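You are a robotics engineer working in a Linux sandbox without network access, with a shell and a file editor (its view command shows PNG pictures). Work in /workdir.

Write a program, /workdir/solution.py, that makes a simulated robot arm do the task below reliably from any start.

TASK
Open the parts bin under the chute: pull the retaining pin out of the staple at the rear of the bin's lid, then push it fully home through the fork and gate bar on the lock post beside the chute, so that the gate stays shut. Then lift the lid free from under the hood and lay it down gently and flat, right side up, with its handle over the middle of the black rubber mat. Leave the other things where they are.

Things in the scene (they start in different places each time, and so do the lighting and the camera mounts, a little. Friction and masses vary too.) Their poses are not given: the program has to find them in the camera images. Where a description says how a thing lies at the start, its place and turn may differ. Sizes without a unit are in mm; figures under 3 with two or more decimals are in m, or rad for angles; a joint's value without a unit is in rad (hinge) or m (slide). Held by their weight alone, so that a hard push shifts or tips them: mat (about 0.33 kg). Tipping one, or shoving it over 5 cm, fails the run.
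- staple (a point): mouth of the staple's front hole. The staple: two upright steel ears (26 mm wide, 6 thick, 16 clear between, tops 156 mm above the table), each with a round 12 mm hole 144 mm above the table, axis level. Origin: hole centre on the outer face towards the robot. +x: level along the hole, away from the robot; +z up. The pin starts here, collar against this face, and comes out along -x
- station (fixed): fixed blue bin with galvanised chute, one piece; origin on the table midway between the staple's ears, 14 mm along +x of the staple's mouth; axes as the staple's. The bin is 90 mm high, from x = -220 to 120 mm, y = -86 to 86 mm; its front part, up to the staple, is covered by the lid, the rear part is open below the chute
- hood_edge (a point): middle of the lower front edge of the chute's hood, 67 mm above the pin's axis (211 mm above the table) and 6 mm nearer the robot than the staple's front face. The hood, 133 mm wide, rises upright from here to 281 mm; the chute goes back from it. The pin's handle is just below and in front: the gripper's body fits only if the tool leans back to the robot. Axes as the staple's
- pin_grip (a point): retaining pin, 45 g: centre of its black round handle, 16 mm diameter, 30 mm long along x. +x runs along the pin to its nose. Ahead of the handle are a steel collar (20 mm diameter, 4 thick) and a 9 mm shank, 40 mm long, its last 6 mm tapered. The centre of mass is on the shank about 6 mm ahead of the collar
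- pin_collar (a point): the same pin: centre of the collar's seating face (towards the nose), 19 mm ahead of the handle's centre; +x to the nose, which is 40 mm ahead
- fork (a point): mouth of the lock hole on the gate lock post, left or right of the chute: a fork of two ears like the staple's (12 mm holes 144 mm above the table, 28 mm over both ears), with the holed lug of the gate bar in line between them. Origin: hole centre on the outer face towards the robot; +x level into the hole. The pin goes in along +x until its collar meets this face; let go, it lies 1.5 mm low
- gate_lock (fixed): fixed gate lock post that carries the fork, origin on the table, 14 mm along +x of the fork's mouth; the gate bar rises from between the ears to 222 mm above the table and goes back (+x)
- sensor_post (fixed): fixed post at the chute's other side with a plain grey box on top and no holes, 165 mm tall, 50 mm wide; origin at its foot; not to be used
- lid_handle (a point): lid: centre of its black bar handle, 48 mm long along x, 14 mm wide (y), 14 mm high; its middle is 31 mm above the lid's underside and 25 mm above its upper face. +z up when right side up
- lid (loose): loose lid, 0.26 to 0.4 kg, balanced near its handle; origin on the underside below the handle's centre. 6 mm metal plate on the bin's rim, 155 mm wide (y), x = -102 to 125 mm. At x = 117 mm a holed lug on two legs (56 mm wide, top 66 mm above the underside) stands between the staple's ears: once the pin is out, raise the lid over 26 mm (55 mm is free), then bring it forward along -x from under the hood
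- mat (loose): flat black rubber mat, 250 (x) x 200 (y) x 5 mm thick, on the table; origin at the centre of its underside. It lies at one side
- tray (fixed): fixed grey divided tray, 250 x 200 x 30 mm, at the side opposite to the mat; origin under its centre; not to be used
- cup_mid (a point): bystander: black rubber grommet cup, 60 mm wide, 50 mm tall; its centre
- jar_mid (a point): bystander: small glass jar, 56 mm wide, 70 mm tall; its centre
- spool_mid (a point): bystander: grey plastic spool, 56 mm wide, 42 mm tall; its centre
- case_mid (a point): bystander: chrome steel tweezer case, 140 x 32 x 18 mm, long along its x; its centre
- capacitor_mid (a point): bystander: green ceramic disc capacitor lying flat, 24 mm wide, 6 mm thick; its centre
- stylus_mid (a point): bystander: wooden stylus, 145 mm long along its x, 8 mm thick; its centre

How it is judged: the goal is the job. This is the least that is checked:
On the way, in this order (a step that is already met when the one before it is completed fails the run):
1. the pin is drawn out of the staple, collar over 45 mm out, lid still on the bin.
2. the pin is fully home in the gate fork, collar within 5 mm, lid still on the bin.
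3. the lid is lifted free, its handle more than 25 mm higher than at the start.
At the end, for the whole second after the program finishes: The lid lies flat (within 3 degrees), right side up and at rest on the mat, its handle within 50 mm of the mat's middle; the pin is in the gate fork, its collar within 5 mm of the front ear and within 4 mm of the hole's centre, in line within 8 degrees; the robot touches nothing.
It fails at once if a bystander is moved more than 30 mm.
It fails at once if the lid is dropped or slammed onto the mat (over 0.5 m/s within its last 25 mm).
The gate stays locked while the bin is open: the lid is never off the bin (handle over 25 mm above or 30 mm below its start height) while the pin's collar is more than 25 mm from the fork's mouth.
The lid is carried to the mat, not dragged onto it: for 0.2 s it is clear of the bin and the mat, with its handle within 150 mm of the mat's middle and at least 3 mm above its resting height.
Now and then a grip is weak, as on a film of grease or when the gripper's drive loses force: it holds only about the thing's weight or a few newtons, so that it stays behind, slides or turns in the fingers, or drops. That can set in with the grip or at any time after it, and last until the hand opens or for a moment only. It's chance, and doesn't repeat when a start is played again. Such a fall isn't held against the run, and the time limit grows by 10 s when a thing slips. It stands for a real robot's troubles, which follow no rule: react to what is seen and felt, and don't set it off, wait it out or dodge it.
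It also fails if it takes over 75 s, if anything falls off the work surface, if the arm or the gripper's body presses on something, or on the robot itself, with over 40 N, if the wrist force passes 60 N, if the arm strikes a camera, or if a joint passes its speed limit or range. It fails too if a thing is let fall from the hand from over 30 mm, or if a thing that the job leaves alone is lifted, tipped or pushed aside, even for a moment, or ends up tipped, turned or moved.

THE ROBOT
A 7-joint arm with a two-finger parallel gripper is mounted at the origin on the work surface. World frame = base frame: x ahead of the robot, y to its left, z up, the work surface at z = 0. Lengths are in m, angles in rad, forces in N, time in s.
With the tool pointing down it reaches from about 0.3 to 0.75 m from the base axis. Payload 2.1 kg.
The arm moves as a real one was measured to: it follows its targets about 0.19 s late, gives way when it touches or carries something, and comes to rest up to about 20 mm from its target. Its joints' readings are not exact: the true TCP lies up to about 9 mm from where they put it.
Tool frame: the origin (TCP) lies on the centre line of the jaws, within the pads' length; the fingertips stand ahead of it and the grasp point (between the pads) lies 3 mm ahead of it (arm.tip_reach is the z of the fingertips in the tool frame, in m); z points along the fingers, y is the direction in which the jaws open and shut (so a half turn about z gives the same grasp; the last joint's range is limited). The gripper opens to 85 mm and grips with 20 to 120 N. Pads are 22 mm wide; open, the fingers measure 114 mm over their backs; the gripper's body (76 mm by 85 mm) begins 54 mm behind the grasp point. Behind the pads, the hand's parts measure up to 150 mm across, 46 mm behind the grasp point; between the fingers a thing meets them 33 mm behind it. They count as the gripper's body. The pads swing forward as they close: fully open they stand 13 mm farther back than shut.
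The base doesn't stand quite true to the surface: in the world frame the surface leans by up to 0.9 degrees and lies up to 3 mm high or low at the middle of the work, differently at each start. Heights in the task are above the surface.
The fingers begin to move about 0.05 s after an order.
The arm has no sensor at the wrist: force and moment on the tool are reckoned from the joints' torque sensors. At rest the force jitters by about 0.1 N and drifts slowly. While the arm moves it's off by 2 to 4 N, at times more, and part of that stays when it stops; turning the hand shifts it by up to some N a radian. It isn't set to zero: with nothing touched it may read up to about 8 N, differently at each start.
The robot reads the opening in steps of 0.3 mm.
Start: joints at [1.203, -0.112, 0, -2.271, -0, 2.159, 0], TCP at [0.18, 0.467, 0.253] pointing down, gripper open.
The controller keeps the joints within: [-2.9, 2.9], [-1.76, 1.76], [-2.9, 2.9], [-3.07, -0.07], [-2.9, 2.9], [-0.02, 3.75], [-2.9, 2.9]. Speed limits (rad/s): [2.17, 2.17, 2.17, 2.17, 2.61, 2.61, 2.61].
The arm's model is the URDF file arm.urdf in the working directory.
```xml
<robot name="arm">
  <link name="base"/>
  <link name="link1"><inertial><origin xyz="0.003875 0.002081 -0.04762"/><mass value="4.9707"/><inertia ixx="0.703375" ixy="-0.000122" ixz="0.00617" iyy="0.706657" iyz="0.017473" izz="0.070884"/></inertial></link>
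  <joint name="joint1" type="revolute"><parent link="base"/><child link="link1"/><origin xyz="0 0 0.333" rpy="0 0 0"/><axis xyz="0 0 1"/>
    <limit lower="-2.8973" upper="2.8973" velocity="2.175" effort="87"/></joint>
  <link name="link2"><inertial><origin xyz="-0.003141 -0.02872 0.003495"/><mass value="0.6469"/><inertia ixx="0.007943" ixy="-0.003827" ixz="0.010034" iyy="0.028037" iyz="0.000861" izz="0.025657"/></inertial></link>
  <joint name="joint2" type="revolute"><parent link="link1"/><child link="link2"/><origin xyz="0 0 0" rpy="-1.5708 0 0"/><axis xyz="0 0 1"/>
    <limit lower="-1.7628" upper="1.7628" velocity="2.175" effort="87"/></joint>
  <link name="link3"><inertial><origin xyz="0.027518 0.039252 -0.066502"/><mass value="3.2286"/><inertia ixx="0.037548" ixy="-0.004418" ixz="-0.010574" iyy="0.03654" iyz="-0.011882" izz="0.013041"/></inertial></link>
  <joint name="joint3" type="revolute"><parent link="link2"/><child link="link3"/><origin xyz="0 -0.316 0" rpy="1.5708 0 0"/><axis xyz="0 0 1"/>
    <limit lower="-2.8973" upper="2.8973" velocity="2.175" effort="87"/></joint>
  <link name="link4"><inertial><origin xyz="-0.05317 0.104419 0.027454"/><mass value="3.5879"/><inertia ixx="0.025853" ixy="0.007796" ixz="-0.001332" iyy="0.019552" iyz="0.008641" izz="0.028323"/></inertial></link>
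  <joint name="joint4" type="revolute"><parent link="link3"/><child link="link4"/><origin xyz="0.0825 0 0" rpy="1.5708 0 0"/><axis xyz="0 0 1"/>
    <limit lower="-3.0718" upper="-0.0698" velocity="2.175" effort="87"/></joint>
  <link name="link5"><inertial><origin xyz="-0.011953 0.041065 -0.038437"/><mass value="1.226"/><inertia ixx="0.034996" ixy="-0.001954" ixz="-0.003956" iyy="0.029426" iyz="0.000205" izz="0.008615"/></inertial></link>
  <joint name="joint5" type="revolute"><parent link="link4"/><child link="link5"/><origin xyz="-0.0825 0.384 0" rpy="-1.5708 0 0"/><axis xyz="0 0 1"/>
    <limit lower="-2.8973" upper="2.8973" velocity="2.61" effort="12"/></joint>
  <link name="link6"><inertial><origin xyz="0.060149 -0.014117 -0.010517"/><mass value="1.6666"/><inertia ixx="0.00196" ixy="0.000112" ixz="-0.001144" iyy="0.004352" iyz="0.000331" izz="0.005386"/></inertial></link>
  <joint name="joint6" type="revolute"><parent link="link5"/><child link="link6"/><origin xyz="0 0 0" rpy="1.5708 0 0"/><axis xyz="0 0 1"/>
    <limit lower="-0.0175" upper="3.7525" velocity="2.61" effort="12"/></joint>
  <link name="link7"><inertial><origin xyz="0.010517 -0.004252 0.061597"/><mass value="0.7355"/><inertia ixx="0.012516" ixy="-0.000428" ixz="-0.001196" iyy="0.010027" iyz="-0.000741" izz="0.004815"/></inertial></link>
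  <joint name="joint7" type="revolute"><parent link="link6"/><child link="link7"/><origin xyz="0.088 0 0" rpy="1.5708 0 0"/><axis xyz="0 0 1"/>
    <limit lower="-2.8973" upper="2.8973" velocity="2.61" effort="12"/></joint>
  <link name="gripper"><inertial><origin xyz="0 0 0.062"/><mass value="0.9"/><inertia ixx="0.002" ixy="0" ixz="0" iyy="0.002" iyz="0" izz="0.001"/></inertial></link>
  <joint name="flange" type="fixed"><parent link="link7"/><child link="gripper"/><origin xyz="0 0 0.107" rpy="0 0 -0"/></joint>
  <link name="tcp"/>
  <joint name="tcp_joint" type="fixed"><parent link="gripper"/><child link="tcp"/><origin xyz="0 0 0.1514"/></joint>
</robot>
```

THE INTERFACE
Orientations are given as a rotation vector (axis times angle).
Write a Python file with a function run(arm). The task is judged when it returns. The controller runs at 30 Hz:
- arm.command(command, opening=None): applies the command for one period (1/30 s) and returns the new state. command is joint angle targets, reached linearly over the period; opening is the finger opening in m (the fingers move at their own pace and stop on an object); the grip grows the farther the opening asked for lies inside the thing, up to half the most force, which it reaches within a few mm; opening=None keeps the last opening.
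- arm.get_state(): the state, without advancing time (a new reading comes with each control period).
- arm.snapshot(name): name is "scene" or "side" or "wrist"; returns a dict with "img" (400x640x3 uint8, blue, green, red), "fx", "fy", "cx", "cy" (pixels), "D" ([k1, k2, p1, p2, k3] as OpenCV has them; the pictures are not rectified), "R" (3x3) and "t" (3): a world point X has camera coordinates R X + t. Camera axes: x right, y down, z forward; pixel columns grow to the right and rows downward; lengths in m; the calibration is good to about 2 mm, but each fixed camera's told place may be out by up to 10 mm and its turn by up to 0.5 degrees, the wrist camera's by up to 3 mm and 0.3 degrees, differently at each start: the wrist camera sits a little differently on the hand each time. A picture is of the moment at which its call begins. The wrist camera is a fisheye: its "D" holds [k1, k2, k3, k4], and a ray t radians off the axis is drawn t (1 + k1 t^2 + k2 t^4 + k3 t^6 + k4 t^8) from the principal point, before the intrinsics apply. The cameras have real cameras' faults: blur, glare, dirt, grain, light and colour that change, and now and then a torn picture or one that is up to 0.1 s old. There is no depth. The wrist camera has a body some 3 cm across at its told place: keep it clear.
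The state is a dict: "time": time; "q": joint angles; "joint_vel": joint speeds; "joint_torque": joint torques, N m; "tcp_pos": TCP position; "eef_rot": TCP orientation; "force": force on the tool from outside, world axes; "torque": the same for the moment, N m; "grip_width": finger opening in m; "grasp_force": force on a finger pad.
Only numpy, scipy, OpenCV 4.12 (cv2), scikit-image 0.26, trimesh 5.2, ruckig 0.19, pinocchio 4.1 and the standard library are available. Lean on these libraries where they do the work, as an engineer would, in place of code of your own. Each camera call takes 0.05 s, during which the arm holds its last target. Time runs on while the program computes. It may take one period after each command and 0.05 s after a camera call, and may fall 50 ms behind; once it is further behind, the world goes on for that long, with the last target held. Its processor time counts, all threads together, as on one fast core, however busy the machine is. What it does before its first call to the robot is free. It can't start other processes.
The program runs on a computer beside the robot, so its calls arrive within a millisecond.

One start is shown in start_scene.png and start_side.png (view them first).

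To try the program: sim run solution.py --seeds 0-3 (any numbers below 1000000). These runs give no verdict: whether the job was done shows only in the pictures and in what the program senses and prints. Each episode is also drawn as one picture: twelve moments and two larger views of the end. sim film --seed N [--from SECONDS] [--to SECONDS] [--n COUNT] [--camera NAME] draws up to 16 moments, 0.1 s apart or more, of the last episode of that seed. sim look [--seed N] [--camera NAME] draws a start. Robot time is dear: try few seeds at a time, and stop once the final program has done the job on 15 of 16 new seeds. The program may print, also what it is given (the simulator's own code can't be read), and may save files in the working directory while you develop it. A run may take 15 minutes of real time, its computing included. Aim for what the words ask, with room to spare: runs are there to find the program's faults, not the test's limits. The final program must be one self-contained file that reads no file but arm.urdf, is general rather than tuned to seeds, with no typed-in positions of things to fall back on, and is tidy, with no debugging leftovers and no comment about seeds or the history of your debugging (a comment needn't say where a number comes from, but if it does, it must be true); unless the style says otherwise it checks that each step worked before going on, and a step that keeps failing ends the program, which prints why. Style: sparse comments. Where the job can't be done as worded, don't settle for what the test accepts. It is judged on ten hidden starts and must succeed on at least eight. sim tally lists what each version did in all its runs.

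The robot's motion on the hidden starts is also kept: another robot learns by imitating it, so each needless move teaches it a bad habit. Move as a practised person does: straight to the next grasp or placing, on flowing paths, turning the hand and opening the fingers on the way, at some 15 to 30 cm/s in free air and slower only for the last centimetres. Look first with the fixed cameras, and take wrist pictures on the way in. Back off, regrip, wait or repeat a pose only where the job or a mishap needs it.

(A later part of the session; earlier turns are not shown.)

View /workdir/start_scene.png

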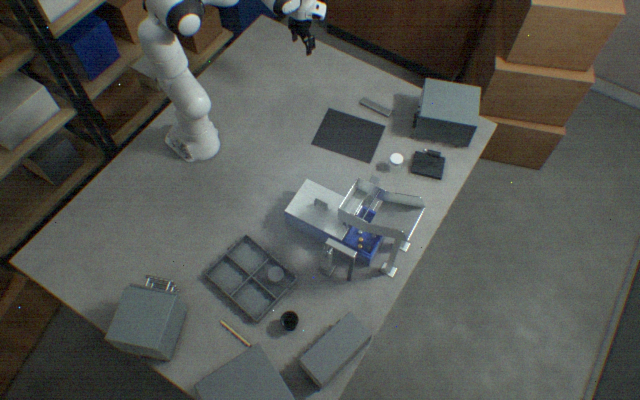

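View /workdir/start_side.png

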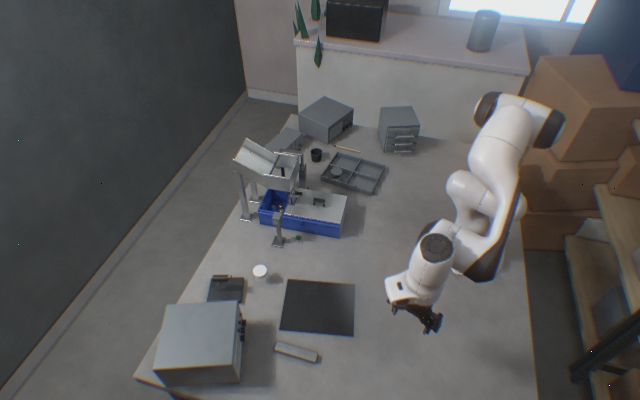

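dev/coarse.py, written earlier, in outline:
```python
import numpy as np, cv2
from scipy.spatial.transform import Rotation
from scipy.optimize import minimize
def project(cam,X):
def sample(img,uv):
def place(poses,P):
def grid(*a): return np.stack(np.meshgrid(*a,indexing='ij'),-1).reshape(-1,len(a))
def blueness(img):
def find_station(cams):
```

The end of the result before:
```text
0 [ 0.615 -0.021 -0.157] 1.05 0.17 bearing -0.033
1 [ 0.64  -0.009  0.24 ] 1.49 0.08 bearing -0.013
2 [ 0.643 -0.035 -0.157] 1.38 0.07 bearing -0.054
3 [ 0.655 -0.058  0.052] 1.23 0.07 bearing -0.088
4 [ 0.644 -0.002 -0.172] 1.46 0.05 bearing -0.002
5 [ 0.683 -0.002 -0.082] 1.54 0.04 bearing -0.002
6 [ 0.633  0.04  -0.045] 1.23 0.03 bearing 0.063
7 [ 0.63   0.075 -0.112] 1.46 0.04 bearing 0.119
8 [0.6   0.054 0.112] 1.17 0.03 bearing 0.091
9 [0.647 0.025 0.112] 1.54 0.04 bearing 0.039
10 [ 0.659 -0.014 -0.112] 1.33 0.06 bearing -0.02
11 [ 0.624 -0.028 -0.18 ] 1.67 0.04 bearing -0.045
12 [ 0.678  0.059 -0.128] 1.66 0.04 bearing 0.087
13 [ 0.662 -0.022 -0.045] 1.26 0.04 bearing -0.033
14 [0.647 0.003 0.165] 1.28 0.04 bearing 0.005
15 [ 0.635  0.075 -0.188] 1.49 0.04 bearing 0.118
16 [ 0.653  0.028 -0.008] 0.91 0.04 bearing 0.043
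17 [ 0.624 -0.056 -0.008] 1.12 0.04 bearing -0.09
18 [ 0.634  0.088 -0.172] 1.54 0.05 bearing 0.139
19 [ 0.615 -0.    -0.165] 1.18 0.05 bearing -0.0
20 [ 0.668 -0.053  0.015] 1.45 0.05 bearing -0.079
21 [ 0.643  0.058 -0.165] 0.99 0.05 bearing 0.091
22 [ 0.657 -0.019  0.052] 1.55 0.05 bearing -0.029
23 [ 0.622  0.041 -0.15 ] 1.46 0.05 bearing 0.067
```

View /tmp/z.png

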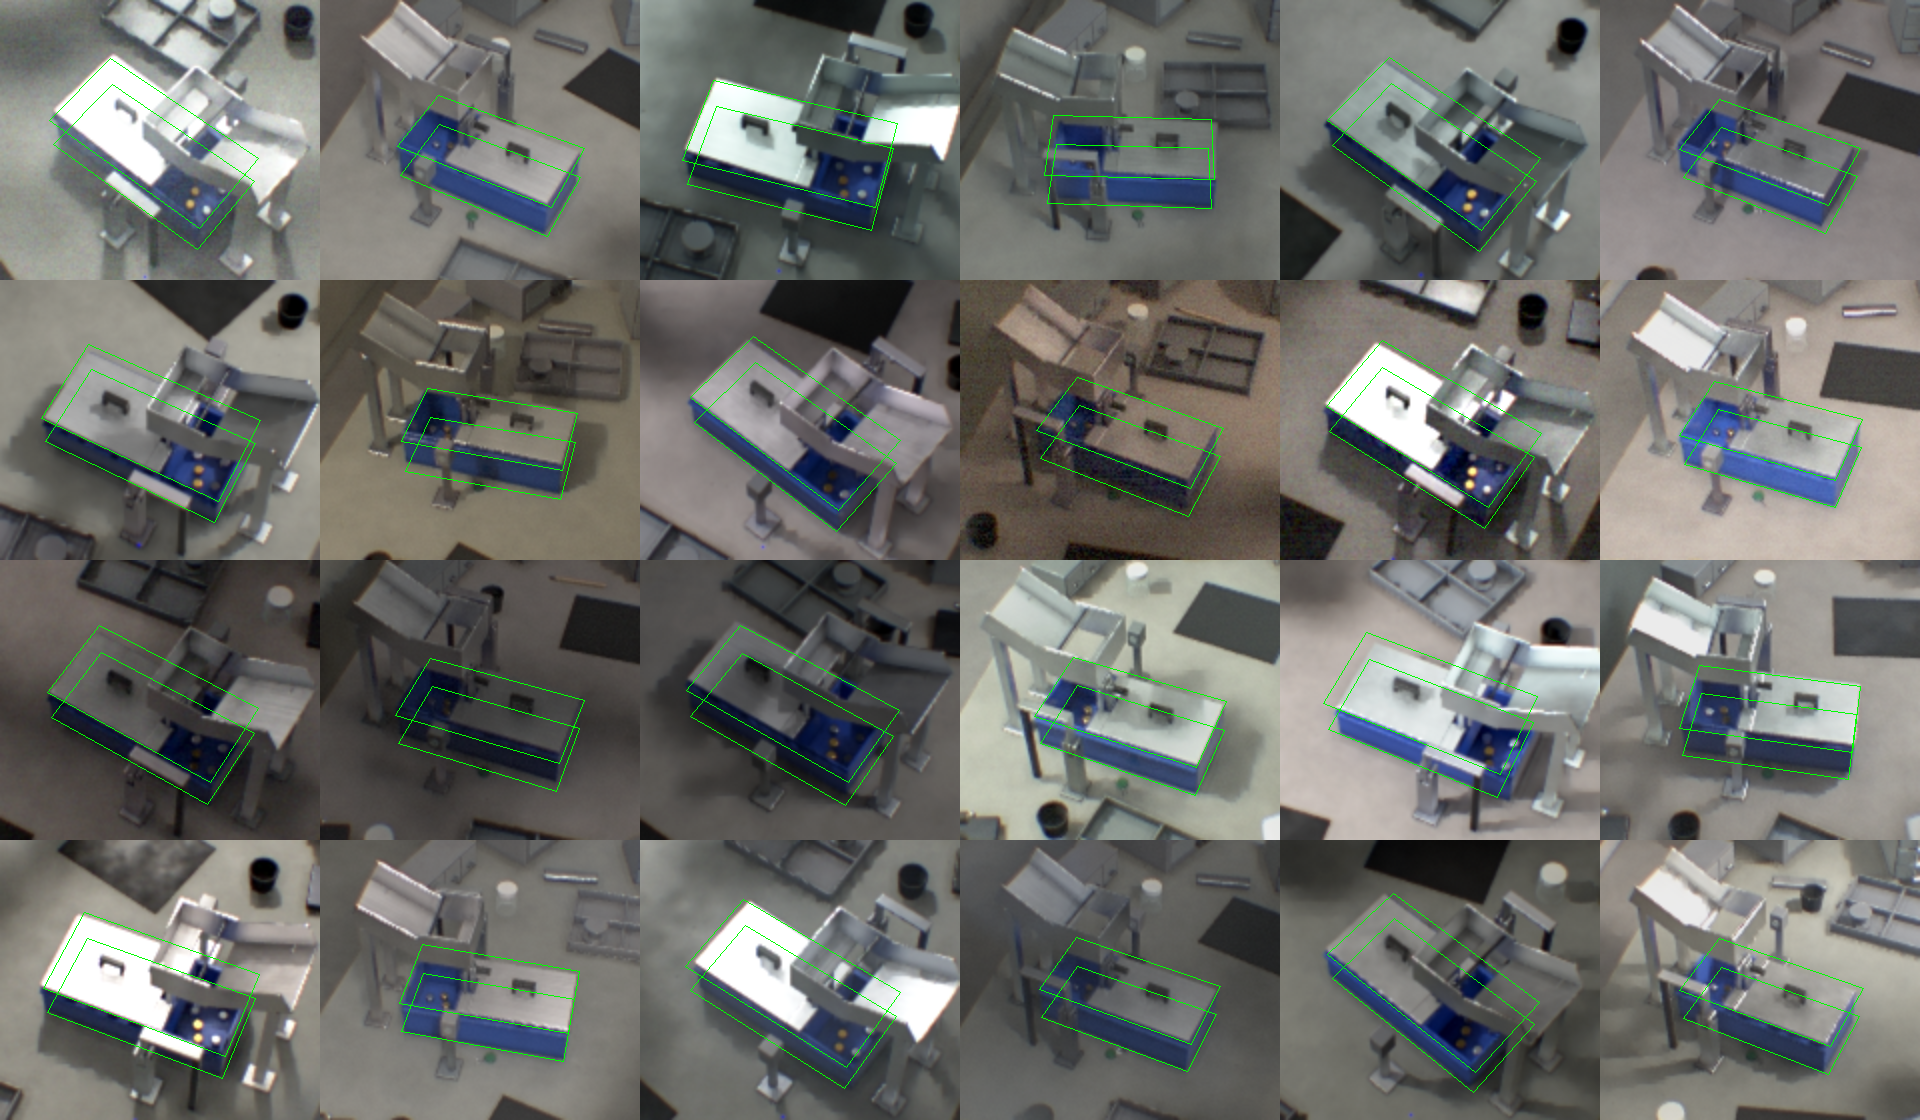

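```bash
cd /workdir; cat > dev/explore_body.py <<'E'
import pinocchio as pin, pickle
model=pin.buildModelFromUrdf('arm.urdf'); data=model.createData(); FID=model.getFrameId('tcp')
def fk(q):
    pin.framesForwardKinematics(model,data,q); M=data.oMf[FID]; return M.translation.copy(),M.rotation.copy()
def ik(p,R,q):
    q=q.copy()
    for i in range(30):
        p0,R0=fk(q); e=np.r_[p-p0,pin.log3(R@R0.T)]
        J=pin.computeFrameJacobian(model,data,q,FID,pin.LOCAL_WORLD_ALIGNED)
        Ji=J.T@np.linalg.inv(J@J.T+1e-5*np.eye(6))
        q+=Ji@e
        if np.abs(e).max()<1e-5: break
    return q
def tool(yaw,lean): return Rotation.from_euler('ZYX',[yaw,-lean,np.pi]).as_matrix()
def run(arm):
    cams=[arm.snapshot('scene'),arm.snapshot('side')]
    st,_=find_station(cams)
    log=[];shots=[]
    s=arm.get_state(); q=s['q'].copy()
    def go(P,yaw,lean,T,hold=25,op=None):
        nonlocal q,s
        p0,R0=fk(q); p1=place(st,np.array([P]))[0,0]; R1=tool(st[2]+yaw,lean); w=pin.log3(R1@R0.T)
        n=int(T*30)
        for i in range(1,n+1+hold):
            u=min(i/n,1);u=u**3*(10-15*u+6*u*u)
            q=ik(p0+u*(p1-p0),pin.exp3(u*w)@R0,q); s=arm.command(q,op); log.append((q,s))
        print(np.round(q,2),np.round((s['tcp_pos']-p1)*1000,1),np.round(s['q']-q,4),s['force'].round(1))
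        shots.append((arm.snapshot('wrist'),s))
    go([-.17,.08,.25],0,.6,2.5)
    go([-.13,0,.21],0,.78,1.,op=.04)
    go([-.085,0,.17],0,.78,.8)
    go([-.085,.14,.17],0,.78,1.,op=.016)
    go([-.085,-.14,.17],0,.78,1.5)
    pickle.dump(dict(st=st,log=log,shots=shots,cams=cams),open('data/ex_%d.pkl'%int(st[0]*1000),'wb'))
E
cat dev/coarse.py dev/explore_body.py > dev/explore.py; sim run dev/explore.py --seeds 0-1; ls data pics
```

```text
seed 0: ran (12.62 s)
  peaks (forces smoothed over 0.04 s; joint_speed as a share of its limit): {'wrist_N': 2.62, 'joint_speed': 1.0}
  printed:
    [ 0.19 -0.44 -0.03 -2.81 -0.78  2.87  1.01] [-6.8 -2.4 -3.9] [ 0.0188 -0.0135 -0.0154 -0.0134  0.0218 -0.022  -0.0327] [ 4.6 -1.6 -1.8]
    [-0.16 -0.2   0.04 -2.58 -2.32  3.11  2.36] [-5.8  0.2 -4. ] [-0.0184 -0.0018  0.0088 -0.01    0.0225  0.0168 -0.0361] [ 2.9 -2.2 -1.5]
    [-0.08  0.02 -0.   -2.43 -2.54  3.05  2.6 ] [-5.1 -0.5 -4.6] [-0.0181  0.0021  0.0107 -0.0068  0.0231  0.0114 -0.037 ] [ 2.9 -0.8 -0.3]
    [ 0.09  0.07  0.12 -2.41 -1.9   2.87  2.17] [-6.   2.4 -2.7] [ 0.002  -0.0048 -0.0023 -0.0097 -0.0241  0.0156  0.0308] [ 2.8 -3.2  0.5]
    [-0.21  0.02 -0.01 -2.42 -3.66  3.06  3.62] [ 9.  47.3 -8.7] [ 0.0103  0.0214 -0.014   0.0166  0.7833  0.0045 -0.7524] [ 4.4 -1.1  0.1]
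seed 1: ran (12.62 s)
  peaks (forces smoothed over 0.04 s; joint_speed as a share of its limit): {'wrist_N': 1.51, 'joint_speed': 0.81}
  printed:
    [ 0.43 -0.53 -0.52 -2.89 -0.43  2.99  0.06] [-6.7  3.7 -4.1] [ 0.0056 -0.0133  0.0029 -0.0092  0.0067 -0.0246  0.0115] [-5.3 -1.5 -2.7]
    [ 1.06 -0.33 -1.35 -2.82 -0.4   3.42 -0.21] [-5.5  2.4 -4. ] [-0.0156 -0.0157  0.0069 -0.0059 -0.0213 -0.0278  0.0191] [-4.1 -2.7 -1.7]
    [ 1.78 -0.34 -1.97 -2.69 -0.19  3.53 -0.36] [-4.6  2.1 -4.8] [-0.0111  0.0037  0.006  -0.0039 -0.0195 -0.0246  0.0259] [-2.6 -1.7 -2.3]
    [ 2.28 -0.19 -2.02 -2.78  0.25  3.66 -0.34] [ 1.9  4.2 -4.3] [-0.0099 -0.0204  0.0041  0.0143 -0.013  -0.026  -0.0009] [-4.5 -2.  -2.2]
    [ 1.56 -0.6  -2.   -2.46 -0.4   3.28 -0.51] [-3.2 -0.4 -1.9] [ 0.0029  0.0081 -0.0066 -0.0144  0.0141  0.0222  0.008 ] [-3.5 -3.1 -3.3]
seed 0 drawn, picture: /workdir/pics/film_28_0.png
seed 1 drawn, picture: /workdir/pics/film_28_1.png
2 run
data:
ex_614.pkl
ex_640.pkl
start_0.pkl
start_1.pkl
start_10.pkl
start_11.pkl
start_12.pkl
start_13.pkl
start_14.pkl
start_15.pkl
start_16.pkl
start_17.pkl
start_18.pkl
start_19.pkl
start_2.pkl
start_20.pkl
start_21.pkl
start_22.pkl
start_23.pkl
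start_3.pkl
start_4.pkl
start_5.pkl
start_6.pkl
start_7.pkl
start_8.pkl
start_9.pkl

pics:
film_28_0.png
film_28_1.png
look_1.png
look_2.png
look_3.png
```

```bash
cd /workdir; python - <<'E'
import pickle,cv2,numpy as np
for n in (614,640):
    d=pickle.load(open(f'data/ex_{n}.pkl','rb'))
    ims=[s[0]['img'] for s in d['shots']]+[d['cams'][1]['img']]
    cv2.imwrite(f'/tmp/e{n}.png',cv2.vconcat([cv2.hconcat(ims[:3]),cv2.hconcat(ims[3:])]))
E
```

View /tmp/e614.png

View /tmp/e640.png

View /workdir/pics/film_28_1.png

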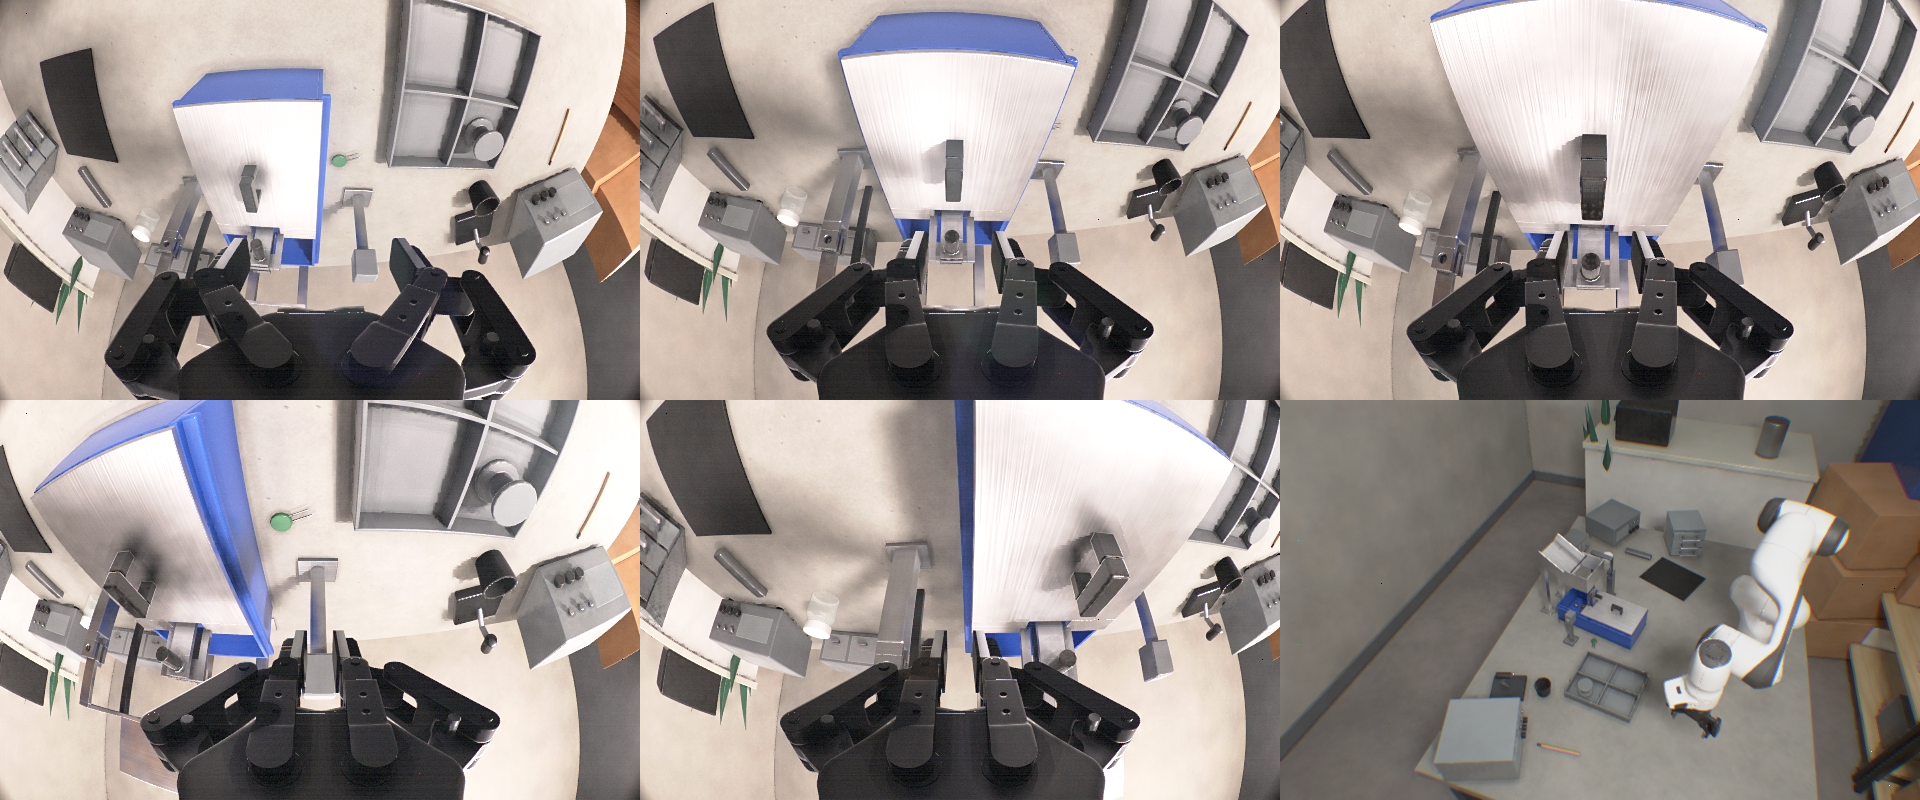

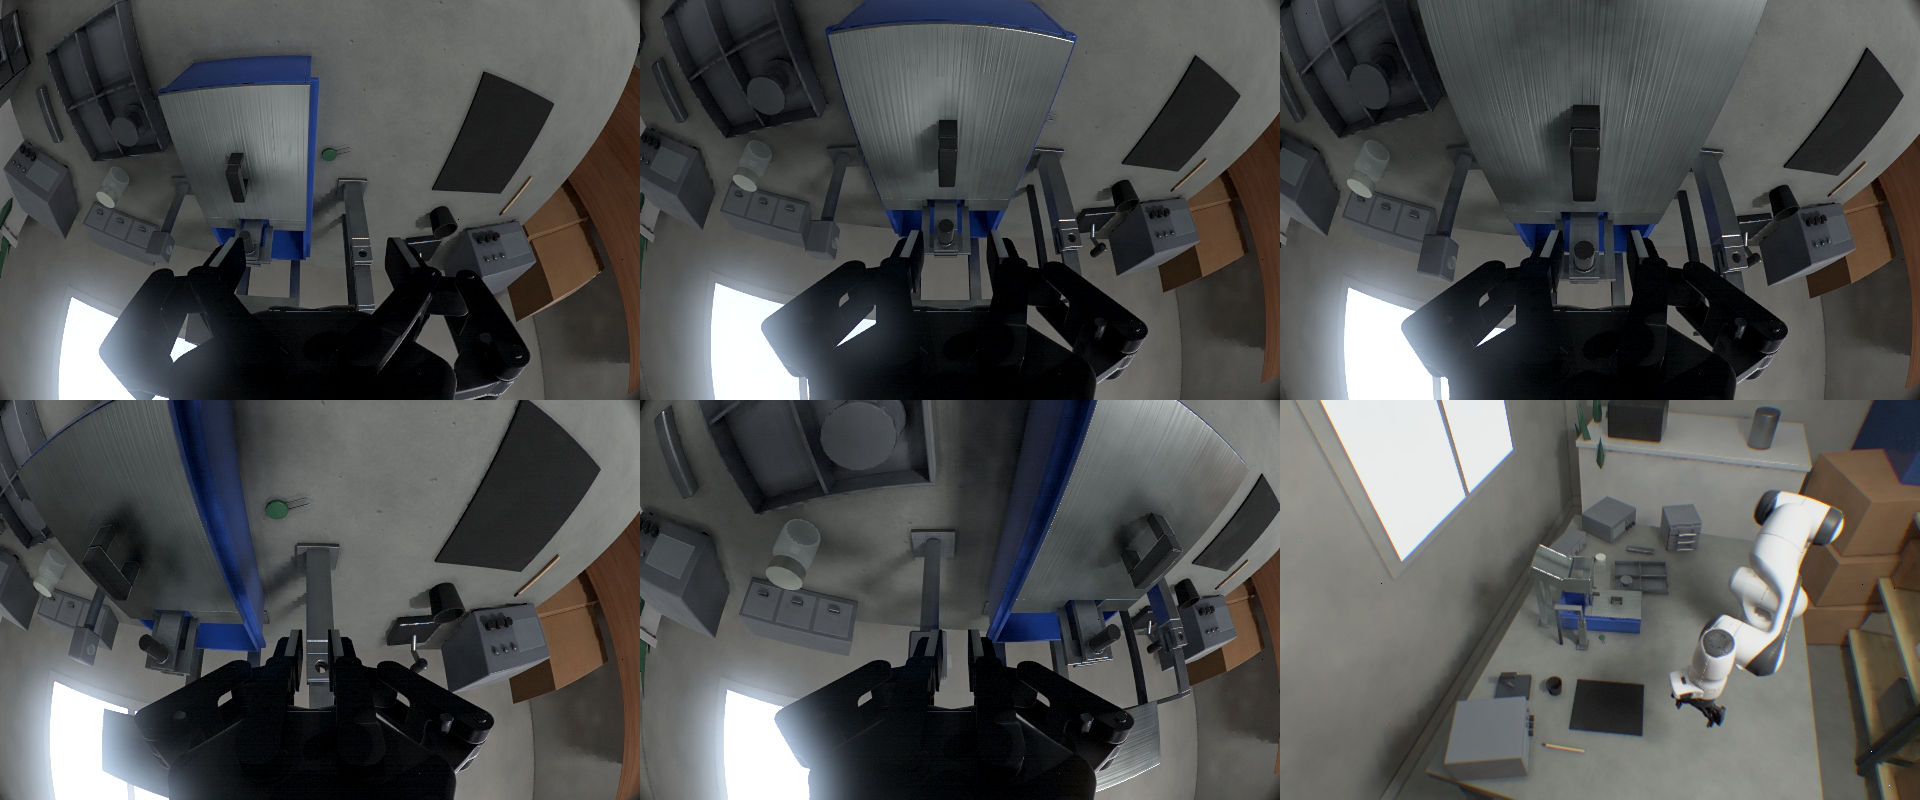

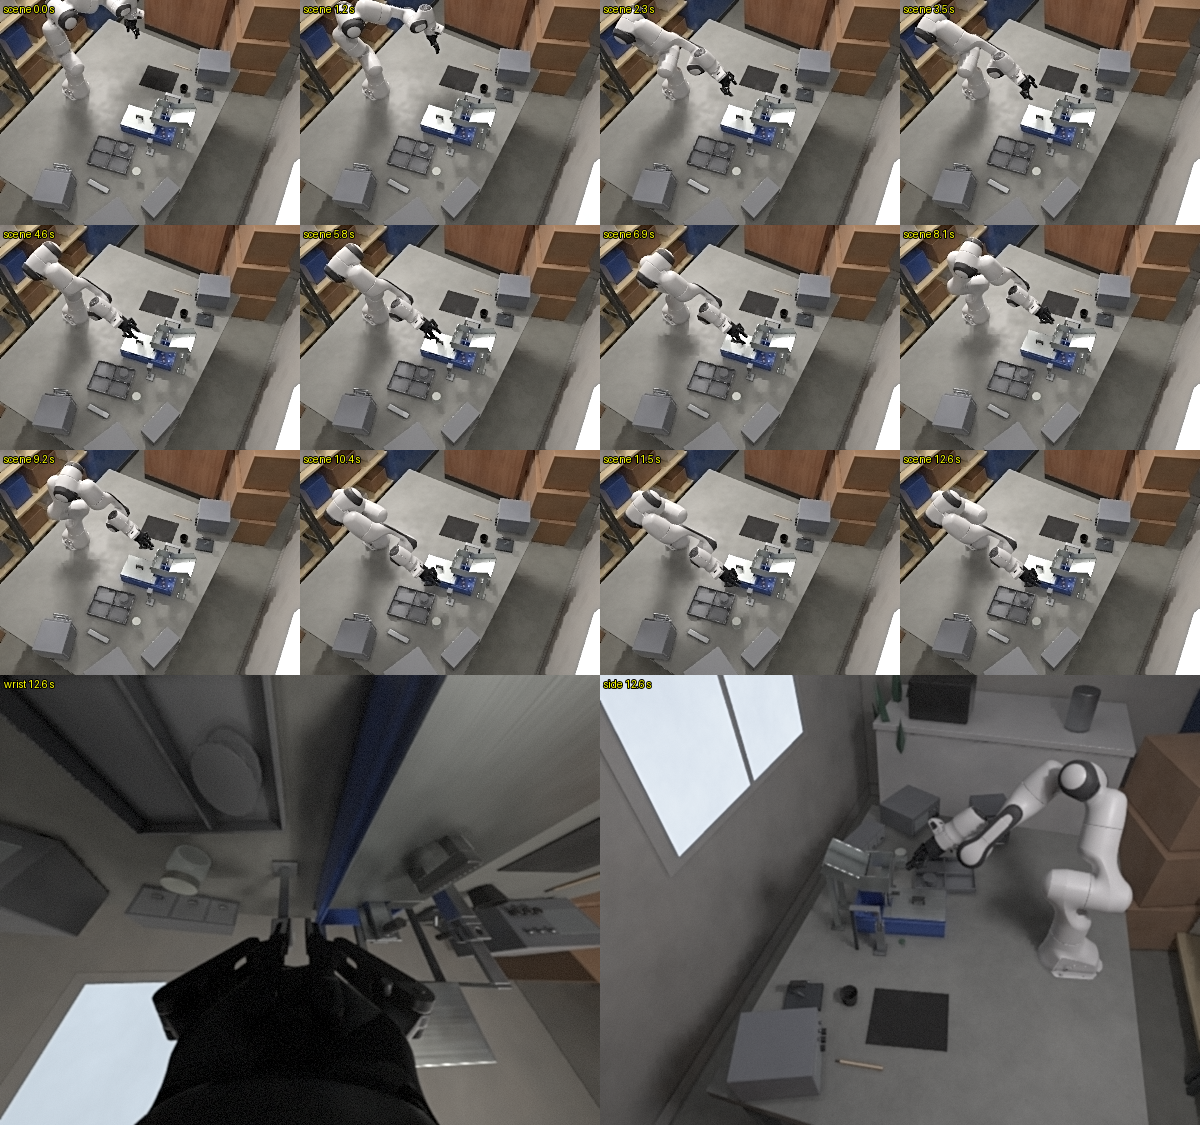

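```bash
cd /workdir; cat > dev/rect.py <<'E'
import pickle,sys; sys.path.insert(0,'dev')
from coarse import *
def front(cam,st,x,y0,y1,z0,z1,res):
    ys=np.arange(y1,y0,-res);zs=np.arange(z1,z0,-res)
    Y,Z=np.meshgrid(ys,zs);P=np.stack([Y*0+x,Y,Z],-1)
    uv=project(cam,place(st,P.reshape(-1,3))[0]).reshape(*Y.shape,2).astype(np.float32)
    return cv2.remap(cam['img'],uv,None,cv2.INTER_CUBIC)
def gam(im,g=.6): return (255*(im/255.)**g).astype(np.uint8)
if __name__=='__main__':
  rows=[]
  for n in (614,640):
    d=pickle.load(open(f'data/ex_{n}.pkl','rb'))
    ims=[front(d['shots'][i][0],d['st'],-.014,-.19,.19,0.0,.24,.0004) for i in (0,1,2,3)]
    if n==640: ims=[gam(i) for i in ims]
    cv2.imwrite(f'/tmp/e{n}.png',cv2.vconcat([cv2.hconcat(ims[:2]),cv2.hconcat(ims[2:])]))
E
python dev/rect.py
```

View /tmp/e614.png

View /tmp/e640.png

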